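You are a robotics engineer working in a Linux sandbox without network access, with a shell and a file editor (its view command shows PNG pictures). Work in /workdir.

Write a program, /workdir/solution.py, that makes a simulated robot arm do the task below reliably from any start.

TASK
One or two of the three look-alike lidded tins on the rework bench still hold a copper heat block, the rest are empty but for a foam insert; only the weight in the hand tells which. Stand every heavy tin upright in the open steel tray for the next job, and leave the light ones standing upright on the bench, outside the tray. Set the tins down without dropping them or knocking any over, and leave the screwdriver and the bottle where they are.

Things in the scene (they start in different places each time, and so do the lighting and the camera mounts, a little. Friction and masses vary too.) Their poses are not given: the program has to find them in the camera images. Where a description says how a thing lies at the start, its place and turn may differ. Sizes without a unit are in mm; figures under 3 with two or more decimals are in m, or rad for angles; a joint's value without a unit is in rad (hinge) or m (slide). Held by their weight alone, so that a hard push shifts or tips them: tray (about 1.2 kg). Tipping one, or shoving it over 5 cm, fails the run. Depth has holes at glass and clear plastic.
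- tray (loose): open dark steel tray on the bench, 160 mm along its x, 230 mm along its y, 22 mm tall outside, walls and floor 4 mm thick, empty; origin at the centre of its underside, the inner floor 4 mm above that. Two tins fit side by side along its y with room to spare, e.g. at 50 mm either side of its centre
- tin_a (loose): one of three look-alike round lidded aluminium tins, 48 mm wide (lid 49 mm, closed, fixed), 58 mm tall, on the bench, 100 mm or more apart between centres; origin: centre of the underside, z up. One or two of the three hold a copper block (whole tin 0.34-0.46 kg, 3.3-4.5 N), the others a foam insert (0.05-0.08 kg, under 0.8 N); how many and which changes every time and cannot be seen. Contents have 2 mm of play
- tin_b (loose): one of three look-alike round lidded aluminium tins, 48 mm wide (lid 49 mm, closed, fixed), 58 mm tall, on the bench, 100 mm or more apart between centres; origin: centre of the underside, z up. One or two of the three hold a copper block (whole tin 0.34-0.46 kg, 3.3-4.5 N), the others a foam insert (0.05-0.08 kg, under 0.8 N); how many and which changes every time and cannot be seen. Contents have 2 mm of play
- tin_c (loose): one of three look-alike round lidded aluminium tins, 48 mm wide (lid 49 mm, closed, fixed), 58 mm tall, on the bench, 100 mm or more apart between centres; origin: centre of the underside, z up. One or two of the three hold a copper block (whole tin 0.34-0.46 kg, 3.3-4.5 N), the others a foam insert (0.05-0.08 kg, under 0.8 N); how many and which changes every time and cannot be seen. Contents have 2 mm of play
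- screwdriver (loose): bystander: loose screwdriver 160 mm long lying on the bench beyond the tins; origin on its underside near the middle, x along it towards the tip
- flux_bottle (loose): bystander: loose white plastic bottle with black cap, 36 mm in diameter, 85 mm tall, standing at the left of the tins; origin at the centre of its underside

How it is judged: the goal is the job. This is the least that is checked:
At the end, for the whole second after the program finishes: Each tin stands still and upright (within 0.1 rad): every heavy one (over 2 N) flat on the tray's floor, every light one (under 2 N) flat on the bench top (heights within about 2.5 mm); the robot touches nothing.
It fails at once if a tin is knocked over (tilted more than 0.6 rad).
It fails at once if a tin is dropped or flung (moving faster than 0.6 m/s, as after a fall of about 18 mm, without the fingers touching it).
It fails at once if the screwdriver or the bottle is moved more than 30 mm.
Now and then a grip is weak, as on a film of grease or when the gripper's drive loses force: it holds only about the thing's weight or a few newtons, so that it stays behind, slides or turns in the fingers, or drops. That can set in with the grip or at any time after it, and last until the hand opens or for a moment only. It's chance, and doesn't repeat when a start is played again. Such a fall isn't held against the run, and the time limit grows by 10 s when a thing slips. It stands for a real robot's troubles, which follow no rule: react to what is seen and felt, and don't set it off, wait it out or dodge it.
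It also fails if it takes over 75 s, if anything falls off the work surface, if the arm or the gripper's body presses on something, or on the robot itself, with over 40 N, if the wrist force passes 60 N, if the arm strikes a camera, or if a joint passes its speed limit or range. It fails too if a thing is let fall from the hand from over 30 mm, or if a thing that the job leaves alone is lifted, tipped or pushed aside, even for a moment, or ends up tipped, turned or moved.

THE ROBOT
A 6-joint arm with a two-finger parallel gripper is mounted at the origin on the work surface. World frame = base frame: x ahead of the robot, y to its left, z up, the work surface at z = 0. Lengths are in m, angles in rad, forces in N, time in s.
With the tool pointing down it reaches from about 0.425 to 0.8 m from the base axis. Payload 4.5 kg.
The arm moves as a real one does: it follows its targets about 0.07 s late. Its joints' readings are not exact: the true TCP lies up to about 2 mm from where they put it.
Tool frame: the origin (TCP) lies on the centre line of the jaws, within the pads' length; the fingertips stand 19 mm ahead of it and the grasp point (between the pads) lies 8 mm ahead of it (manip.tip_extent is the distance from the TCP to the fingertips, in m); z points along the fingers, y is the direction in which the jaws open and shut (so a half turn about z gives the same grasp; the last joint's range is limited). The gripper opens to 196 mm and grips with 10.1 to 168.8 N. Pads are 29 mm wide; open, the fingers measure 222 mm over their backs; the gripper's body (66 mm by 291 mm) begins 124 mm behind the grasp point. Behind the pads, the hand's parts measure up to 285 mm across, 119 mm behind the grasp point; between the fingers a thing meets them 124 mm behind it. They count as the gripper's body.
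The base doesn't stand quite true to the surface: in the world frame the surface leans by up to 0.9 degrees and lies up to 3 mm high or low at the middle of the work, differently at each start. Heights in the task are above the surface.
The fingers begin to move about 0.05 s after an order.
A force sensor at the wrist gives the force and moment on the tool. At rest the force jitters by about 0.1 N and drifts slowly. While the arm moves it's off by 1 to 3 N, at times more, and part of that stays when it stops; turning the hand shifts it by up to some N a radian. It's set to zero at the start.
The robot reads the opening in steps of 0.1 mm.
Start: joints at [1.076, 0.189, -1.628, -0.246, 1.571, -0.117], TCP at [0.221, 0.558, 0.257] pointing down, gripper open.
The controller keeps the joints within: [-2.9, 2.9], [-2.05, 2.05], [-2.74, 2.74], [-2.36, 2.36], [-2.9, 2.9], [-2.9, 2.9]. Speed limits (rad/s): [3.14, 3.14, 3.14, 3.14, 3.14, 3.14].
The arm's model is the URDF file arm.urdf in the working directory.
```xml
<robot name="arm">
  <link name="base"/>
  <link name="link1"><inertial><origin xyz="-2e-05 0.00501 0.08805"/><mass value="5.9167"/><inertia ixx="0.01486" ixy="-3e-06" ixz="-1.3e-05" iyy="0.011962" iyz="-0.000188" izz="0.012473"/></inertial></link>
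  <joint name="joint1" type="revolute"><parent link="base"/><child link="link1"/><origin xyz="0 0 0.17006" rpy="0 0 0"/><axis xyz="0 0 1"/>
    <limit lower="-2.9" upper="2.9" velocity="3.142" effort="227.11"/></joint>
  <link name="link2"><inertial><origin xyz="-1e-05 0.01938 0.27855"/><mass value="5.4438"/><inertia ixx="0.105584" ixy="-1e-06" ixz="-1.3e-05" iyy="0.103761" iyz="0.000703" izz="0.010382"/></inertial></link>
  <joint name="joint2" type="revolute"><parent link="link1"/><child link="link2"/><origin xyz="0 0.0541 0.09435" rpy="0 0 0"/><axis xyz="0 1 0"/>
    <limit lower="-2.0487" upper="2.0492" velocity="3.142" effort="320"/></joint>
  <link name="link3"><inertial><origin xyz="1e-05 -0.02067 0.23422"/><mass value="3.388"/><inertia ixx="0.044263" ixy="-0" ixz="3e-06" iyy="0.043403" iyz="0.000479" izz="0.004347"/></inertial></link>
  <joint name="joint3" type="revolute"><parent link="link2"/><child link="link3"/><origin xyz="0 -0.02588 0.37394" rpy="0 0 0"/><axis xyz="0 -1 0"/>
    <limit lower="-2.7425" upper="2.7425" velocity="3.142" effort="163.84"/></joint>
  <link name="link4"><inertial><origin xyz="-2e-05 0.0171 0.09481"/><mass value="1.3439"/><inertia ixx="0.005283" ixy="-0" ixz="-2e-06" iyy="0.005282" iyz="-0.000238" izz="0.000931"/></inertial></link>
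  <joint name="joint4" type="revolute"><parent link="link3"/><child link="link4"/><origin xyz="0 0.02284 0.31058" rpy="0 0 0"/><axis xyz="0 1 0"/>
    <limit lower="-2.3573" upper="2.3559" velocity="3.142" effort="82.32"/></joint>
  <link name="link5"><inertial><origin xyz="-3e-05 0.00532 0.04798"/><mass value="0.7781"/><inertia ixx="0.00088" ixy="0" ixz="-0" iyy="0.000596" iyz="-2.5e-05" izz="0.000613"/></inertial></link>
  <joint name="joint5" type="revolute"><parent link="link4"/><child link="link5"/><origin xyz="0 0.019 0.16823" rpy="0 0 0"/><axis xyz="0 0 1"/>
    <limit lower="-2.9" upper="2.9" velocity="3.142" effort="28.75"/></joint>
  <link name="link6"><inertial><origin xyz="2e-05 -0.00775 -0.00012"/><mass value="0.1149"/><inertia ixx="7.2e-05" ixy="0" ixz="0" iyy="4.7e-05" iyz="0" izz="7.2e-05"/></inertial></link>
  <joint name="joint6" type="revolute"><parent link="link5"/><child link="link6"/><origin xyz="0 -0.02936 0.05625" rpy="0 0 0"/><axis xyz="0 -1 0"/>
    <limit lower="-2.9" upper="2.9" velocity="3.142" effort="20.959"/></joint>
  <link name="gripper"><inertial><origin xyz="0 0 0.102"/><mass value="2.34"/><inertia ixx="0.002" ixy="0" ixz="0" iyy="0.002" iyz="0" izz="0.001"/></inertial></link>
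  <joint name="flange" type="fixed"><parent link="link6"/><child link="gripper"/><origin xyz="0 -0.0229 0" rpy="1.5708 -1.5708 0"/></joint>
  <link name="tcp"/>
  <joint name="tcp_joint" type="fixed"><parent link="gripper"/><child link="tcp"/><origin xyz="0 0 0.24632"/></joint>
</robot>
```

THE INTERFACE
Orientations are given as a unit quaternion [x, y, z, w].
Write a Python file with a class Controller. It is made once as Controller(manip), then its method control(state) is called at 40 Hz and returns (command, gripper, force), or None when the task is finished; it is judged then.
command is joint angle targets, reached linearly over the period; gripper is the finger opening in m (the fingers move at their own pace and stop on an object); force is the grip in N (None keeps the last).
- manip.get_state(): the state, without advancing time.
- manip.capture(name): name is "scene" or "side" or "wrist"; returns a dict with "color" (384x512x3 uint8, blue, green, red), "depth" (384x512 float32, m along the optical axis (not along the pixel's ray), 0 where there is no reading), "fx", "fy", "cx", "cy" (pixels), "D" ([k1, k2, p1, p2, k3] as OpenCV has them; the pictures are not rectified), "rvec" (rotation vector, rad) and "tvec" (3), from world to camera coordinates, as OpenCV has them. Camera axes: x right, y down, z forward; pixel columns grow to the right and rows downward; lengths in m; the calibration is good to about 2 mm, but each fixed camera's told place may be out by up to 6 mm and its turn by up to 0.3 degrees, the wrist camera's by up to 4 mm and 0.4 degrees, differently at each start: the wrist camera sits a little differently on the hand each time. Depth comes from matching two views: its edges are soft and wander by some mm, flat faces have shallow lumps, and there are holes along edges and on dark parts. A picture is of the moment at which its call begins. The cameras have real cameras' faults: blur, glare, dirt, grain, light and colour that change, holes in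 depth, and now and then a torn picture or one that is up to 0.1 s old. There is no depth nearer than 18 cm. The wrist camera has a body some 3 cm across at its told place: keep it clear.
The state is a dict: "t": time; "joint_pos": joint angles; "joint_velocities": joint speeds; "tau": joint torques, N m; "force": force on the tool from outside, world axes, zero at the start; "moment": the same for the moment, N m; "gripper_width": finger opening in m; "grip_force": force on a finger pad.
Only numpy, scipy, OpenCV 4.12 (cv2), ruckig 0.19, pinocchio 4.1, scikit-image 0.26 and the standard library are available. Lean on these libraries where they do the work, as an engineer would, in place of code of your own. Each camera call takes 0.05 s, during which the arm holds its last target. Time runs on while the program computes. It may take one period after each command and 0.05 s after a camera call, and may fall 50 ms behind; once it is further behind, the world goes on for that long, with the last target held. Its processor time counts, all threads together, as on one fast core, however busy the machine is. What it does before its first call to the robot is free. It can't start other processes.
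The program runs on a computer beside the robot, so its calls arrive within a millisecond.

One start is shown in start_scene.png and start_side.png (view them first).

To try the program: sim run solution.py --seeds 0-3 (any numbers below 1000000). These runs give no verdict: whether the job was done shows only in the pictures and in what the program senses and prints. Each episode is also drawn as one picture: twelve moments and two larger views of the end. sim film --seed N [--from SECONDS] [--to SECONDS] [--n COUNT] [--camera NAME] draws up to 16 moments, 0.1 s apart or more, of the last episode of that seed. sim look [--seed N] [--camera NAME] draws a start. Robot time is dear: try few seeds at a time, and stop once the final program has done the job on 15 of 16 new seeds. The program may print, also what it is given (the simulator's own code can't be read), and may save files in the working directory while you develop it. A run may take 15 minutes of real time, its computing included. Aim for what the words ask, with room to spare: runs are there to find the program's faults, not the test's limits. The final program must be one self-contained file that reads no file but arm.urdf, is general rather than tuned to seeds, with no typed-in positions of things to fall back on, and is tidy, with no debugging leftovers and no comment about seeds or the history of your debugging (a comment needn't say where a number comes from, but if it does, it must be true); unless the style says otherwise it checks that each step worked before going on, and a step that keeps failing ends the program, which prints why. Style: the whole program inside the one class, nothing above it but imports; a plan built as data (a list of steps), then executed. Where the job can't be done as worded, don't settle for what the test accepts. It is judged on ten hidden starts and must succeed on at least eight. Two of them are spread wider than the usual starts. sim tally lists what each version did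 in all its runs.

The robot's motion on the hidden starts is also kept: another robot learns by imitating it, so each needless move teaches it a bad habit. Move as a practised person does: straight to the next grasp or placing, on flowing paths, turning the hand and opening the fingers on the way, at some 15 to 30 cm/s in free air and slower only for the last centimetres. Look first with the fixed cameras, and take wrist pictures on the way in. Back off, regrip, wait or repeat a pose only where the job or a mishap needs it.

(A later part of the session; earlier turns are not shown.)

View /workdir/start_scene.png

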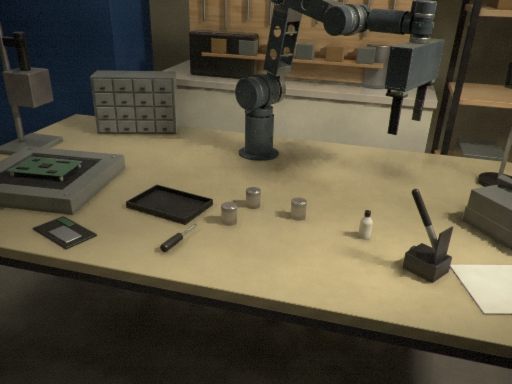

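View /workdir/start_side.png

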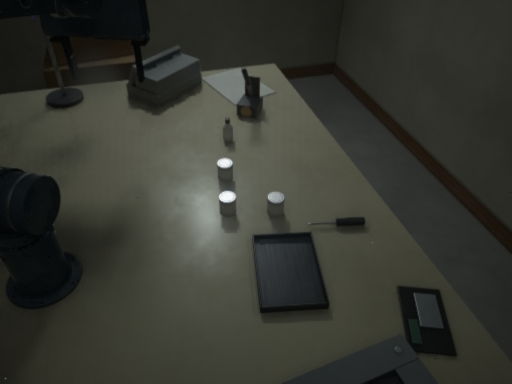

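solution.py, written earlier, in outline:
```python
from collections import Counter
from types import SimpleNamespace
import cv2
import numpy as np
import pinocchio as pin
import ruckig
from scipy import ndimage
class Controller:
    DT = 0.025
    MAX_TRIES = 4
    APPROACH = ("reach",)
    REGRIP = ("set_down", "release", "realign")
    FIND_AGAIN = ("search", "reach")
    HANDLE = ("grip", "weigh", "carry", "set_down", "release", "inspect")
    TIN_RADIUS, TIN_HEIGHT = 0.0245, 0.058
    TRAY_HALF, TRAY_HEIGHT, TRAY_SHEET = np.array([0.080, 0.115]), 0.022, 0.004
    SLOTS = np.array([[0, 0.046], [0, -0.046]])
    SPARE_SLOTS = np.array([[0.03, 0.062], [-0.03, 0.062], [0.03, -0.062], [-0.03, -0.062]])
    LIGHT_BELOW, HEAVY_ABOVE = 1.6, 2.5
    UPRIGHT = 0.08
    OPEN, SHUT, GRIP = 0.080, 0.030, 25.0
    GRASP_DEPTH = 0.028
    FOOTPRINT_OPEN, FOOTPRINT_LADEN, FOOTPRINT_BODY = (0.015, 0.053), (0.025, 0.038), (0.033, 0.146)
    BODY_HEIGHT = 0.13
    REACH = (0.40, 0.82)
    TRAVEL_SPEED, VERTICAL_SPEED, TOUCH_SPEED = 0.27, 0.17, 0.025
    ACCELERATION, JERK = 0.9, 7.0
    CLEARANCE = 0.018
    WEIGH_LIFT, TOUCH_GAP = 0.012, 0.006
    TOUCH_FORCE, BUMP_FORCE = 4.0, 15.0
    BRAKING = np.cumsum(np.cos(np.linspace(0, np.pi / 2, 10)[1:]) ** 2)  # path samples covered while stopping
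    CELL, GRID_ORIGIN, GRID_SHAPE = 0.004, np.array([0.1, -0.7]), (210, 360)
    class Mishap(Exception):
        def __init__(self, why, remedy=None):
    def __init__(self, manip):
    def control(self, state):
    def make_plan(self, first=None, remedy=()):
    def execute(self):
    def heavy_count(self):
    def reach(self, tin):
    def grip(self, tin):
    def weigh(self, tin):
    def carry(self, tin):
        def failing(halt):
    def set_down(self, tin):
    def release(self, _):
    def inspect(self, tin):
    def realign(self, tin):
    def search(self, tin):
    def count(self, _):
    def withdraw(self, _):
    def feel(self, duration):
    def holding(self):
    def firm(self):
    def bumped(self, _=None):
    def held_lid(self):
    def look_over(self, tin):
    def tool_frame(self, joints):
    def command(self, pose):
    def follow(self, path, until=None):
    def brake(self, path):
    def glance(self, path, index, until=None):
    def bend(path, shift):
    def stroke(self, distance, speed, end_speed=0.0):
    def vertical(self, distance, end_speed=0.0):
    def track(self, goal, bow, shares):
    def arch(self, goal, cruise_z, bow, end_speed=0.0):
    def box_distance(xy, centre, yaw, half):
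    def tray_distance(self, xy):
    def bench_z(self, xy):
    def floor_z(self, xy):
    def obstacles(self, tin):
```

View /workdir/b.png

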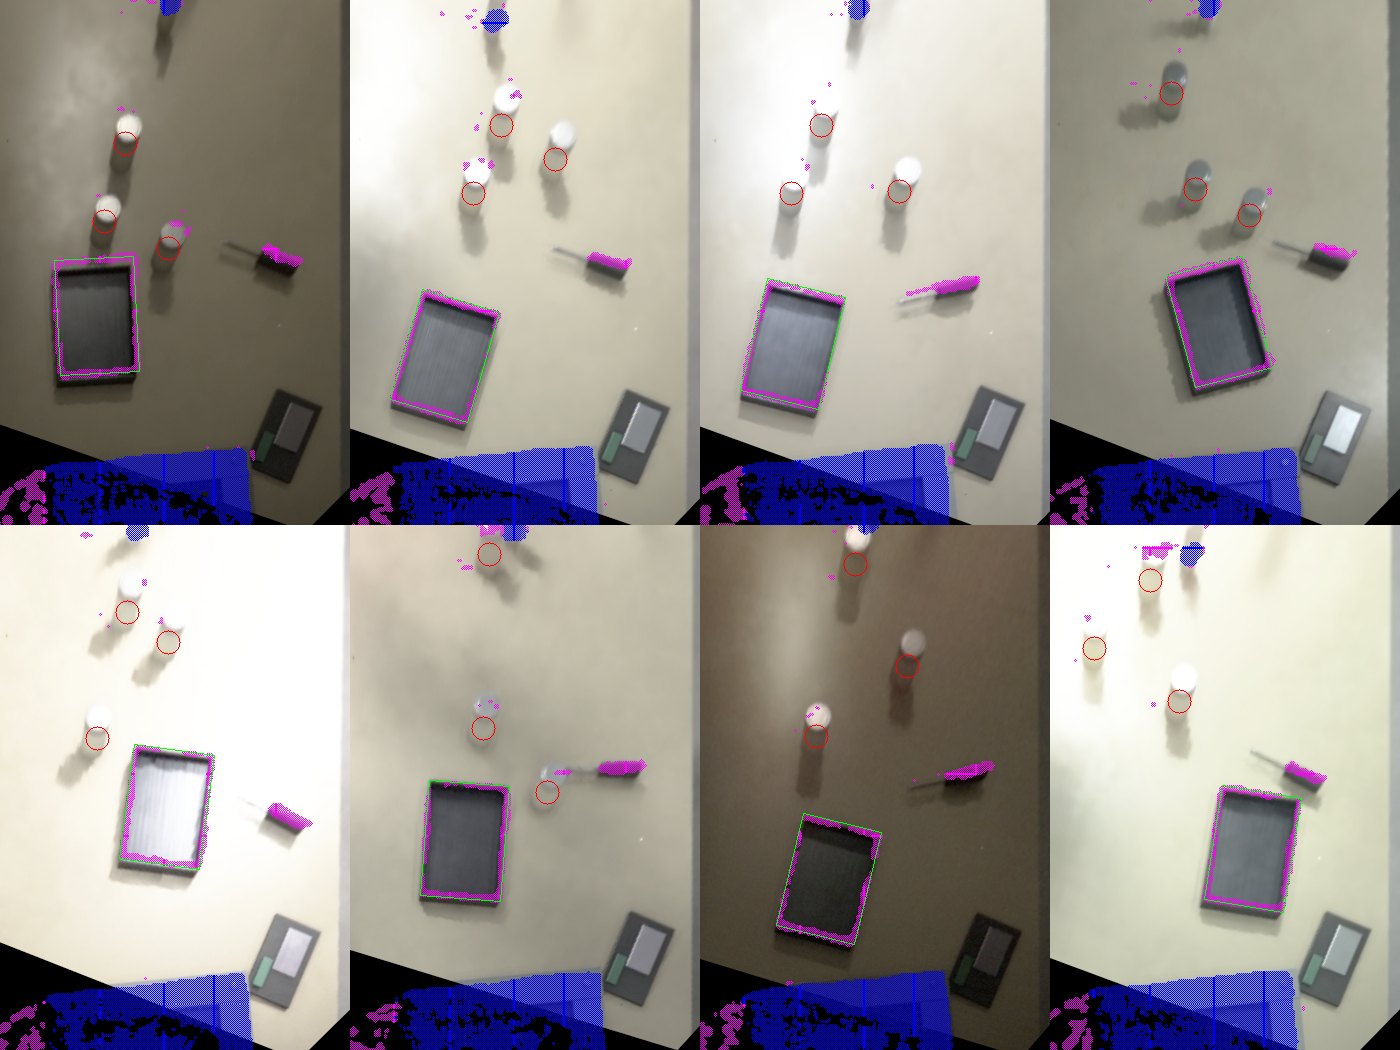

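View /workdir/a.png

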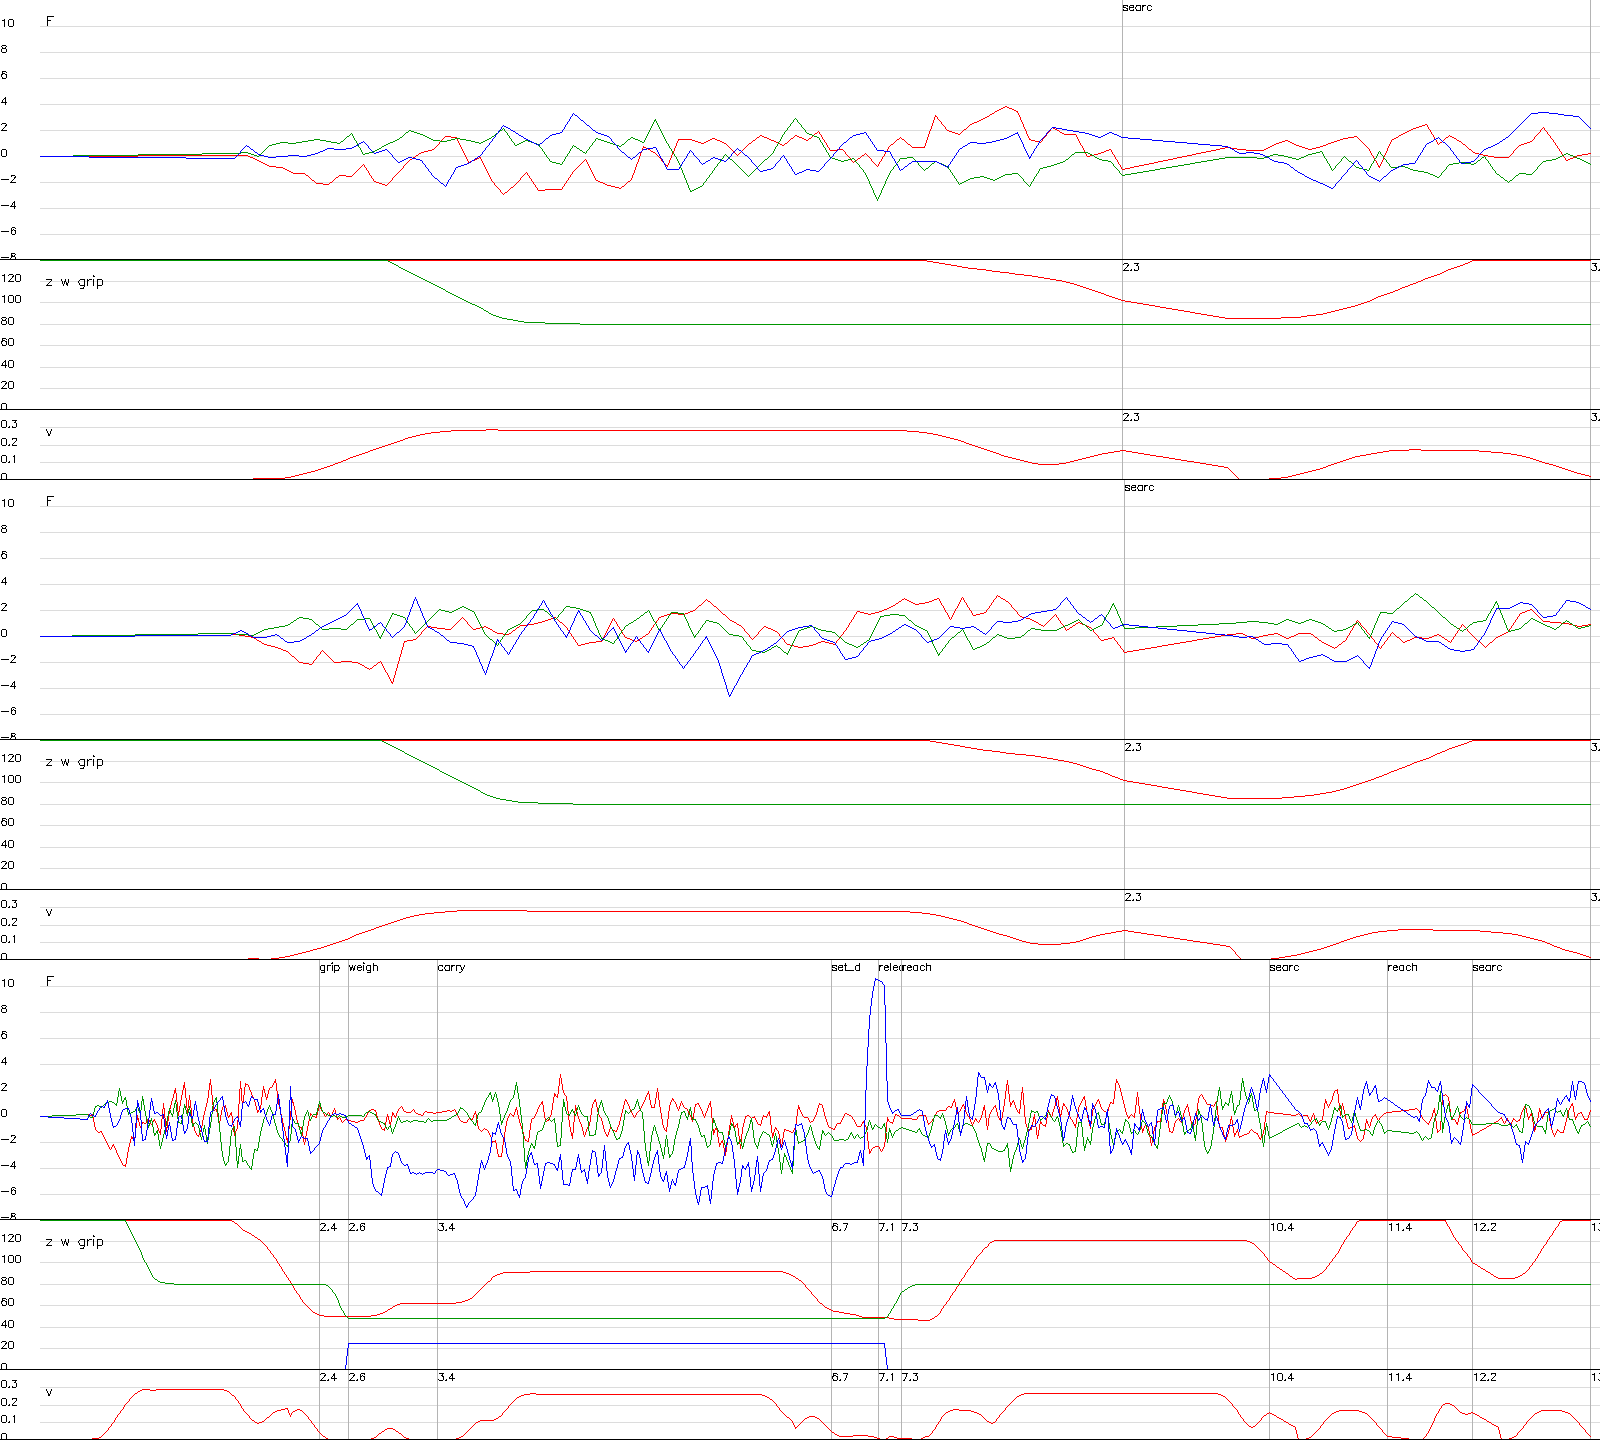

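```bash
cd /workdir; cat > lid.py <<'E'
import pickle,glob,sys,numpy as np,cv2
from solution import Controller
class M:
    tip_extent=.019
    def __init__(s,S): s.S=S;s.i=0;s.fix=False
    def get_state(s): return s.S[s.i][1]
    def capture(s,n):
        c=s.S[s.i][2]; s.i+=not s.fix; return c
ims=[]
for f in sys.argv[1:]:
    L,S=pickle.load(open(f,'rb'));m=M(S);c=Controller(m);c.calibrate_wrist();c.survey();m.fix=True
    for i in range(5,len(S)):
        if S[i][0]!='wrist':continue
        m.i=i;l=c.find_lid()
        if l is None:
            P=c.cloud('wrist',c.wrist_mount)[0];P=P[(abs(P[:,:2])<.06).all(1)];fr=c.tool_frame(S[i][1]['joint_pos']);h=fr.translation[2]-P[:,2]-c.bench_z(fr.translation[:2])
            im=np.zeros((240,240),'u1');o=np.argsort(h);im[((.06-P[o,0])*2000).astype(int),((P[o,1]+.06)*2000).astype(int)]=np.clip(h[o]/.09*255,0,255)
            ims.append(np.vstack([cv2.applyColorMap(cv2.dilate(im,np.ones((2,2))),cv2.COLORMAP_TURBO),cv2.resize(S[i][2]['color'][130:290,190:350],(240,240))]))
    for i in range(1,len(L)):
        if L[i][3]=='grip'!=L[i-1][3]:
            print(' '.join('%s%.1f'%('|' if L[j][3]!=L[j-1][3] else '',L[j][0]['force'][2]) for j in range(i,min(i+42,len(L)))))
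print(len(ims))
if ims: cv2.imwrite('b.png',np.hstack(ims[::max(1,len(ims)//6)][:7]))
E
python3 lid.py data/r_* old/r_*
```

View /workdir/b.png

```text
|-2.1 -1.1 -0.8 -0.3 0.0 0.2 0.1 0.2 0.1 0.0 |-0.5 -1.0 -1.7 -2.3 -3.4 -3.0 -5.1 -5.8 -5.9 -6.1 -5.0 -4.0 -3.9 -3.0 -2.7 -2.9 -3.6 -3.8 -3.8 -4.4 -4.4 -4.5 -4.3 -4.5 -4.4 -4.4 -4.3 -4.5 |-4.1 -4.3 -4.6 -4.5
|-0.2 -0.0 -0.2 0.1 0.4 0.5 0.3 0.4 0.3 0.1 |0.9 1.2 1.5 1.4 1.2 -0.7 -1.3 -1.3 -2.1 -3.8 -3.9 -4.5 -4.0 -3.9 -3.4 -2.5 -2.3 -3.0 -3.4 -3.7 -4.2 -4.5 -4.3 -4.2 -4.5 -4.3 -4.5 -4.3 |-4.2 -4.2 -4.3 -4.8
|-1.3 -0.1 -0.3 0.3 0.9 0.8 0.8 0.6 0.5 0.9 |0.7 0.4 0.7 0.8 0.5 -0.6 -0.9 -2.0 -1.5 -1.2 -1.4 -0.6 0.1 -1.1 0.3 -0.1 0.3 0.1 -0.4 -0.3 -0.5 -0.8 -0.5 -0.7 -0.6 -0.6 -0.6 -0.6 |-0.6 -0.5 -0.5 -0.8
|-0.8 -1.0 -0.5 -0.1 0.3 0.3 0.1 -0.0 0.1 -0.0 |0.1 0.1 0.3 0.4 0.5 -3.6 -4.6 -5.6 -5.6 -5.4 -5.5 -4.2 -4.1 -3.6 -2.7 -2.3 -2.5 -2.6 -3.1 -3.5 -4.0 -4.0 -4.0 -3.8 -3.9 -3.8 -3.9 -4.0 |-3.7 -3.7 -4.0 -3.9
|-0.6 0.2 0.6 0.2 0.1 0.1 0.3 0.4 0.2 1.1 1.2 1.0 1.3 1.7 1.5 1.8 2.0 2.0 2.1 2.2 2.5 2.6 2.5 2.9 2.9 3.0 2.9 3.4 3.3 3.5 3.7 3.7 |3.7 4.2 3.6 2.7 0.2 -1.3 -4.1 -5.1 -5.8 -6.5
|-1.2 -0.7 -0.3 -0.3 -0.2 0.5 0.2 0.2 0.2 0.0 0.3 0.3 0.1 0.1 0.4 1.0 1.5 1.7 1.9 2.3 2.6 2.9 2.9 3.1 3.3 3.6 3.9 4.2 4.2 4.5 4.7 4.8 |5.0 5.5 5.5 5.4 5.5 2.5 -0.8 -2.4 -2.3 -2.1
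|-0.9 -0.6 -0.1 0.1 0.1 0.3 0.3 -0.1 -0.1 0.1 0.3 0.4 0.3 -0.6 -0.8 -0.9 -1.2 -1.1 -1.2 -1.5 -1.5 -1.7 -1.8 -2.2 -2.2 -2.2 -2.3 -2.7 -2.7 -2.7 -2.9 -3.0 |-2.8 -3.2 -3.4 -4.2 -4.3 -4.4 -5.2 -6.3 -5.7 -5.5
|-1.1 -0.5 -0.6 -0.3 0.0 0.1 0.1 0.2 0.4 0.2 0.6 0.6 0.5 0.5 0.7 0.7 0.6 0.6 0.7 0.5 0.8 0.6 1.1 2.0 2.2 2.4 2.6 2.7 2.9 3.2 3.4 3.7 |3.7 4.5 4.5 4.5 4.5 4.2 0.5 -2.5 -3.1 -3.0
|-2.2 -1.0 -0.7 -0.0 0.7 0.4 0.3 0.2 0.4 0.2 0.6 0.5 0.5 0.4 0.3 0.4 0.4 0.9 0.6 0.9 0.9 0.7 1.1 1.1 0.9 1.1 1.2 1.4 1.4 1.6 1.5 1.4 |1.8 1.7 1.8 1.8 1.7 -0.6 -3.3 -4.7 -5.4 -4.8
|-1.7 -1.5 -1.0 -0.4 0.1 0.0 0.2 -0.1 -0.1 -0.1 0.0 0.7 1.1 1.5 2.1 2.6 3.0 3.3 3.9 4.2 4.5 4.5 5.3 5.5 5.7 5.7 5.4 5.9 5.7 5.9 5.8 5.8 |5.6 5.7 5.8 5.7 5.6 1.2 -1.0 -2.0 -2.2 -2.6
|-1.0 -0.7 -0.4 -0.2 -0.2 0.2 0.3 0.2 0.0 0.1 -0.4 -0.6 -0.5 -0.7 -1.1 -0.3 -0.4 -0.3 -0.1 -0.2 -0.3 -0.2 0.1 0.0 0.0 0.0 -0.1 -0.2 -0.1 0.0 -0.1 0.2 |0.3 0.2 0.2 -0.2 -1.3 -1.6 -4.4 -4.9 -5.0 -6.1
|-0.8 -0.4 -0.1 0.0 0.0 0.1 -0.0 0.3 0.1 0.2 -0.4 1.1 1.2 1.4 1.4 1.5 1.8 1.9 2.0 2.1 2.3 2.5 2.3 2.6 2.9 2.9 3.2 3.2 3.3 3.4 3.6 3.7 |3.7 3.7 3.5 2.8 1.7 -3.8 -5.2 -6.3 -5.5 -5.0
|-0.9 -0.3 -0.1 0.1 0.6 0.4 0.2 -0.1 0.1 0.0 0.4 0.1 0.0 0.1 0.0 -0.0 0.0 0.1 0.0 -0.4 -0.4 0.1 -0.0 -0.1 -0.1 0.0 -0.0 -0.3 -0.4 -0.3 -0.4 -0.1 |-0.2 -0.1 -0.3 -0.3 -0.2 -1.0 -1.4 -2.1 -2.2 -1.4
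24
```

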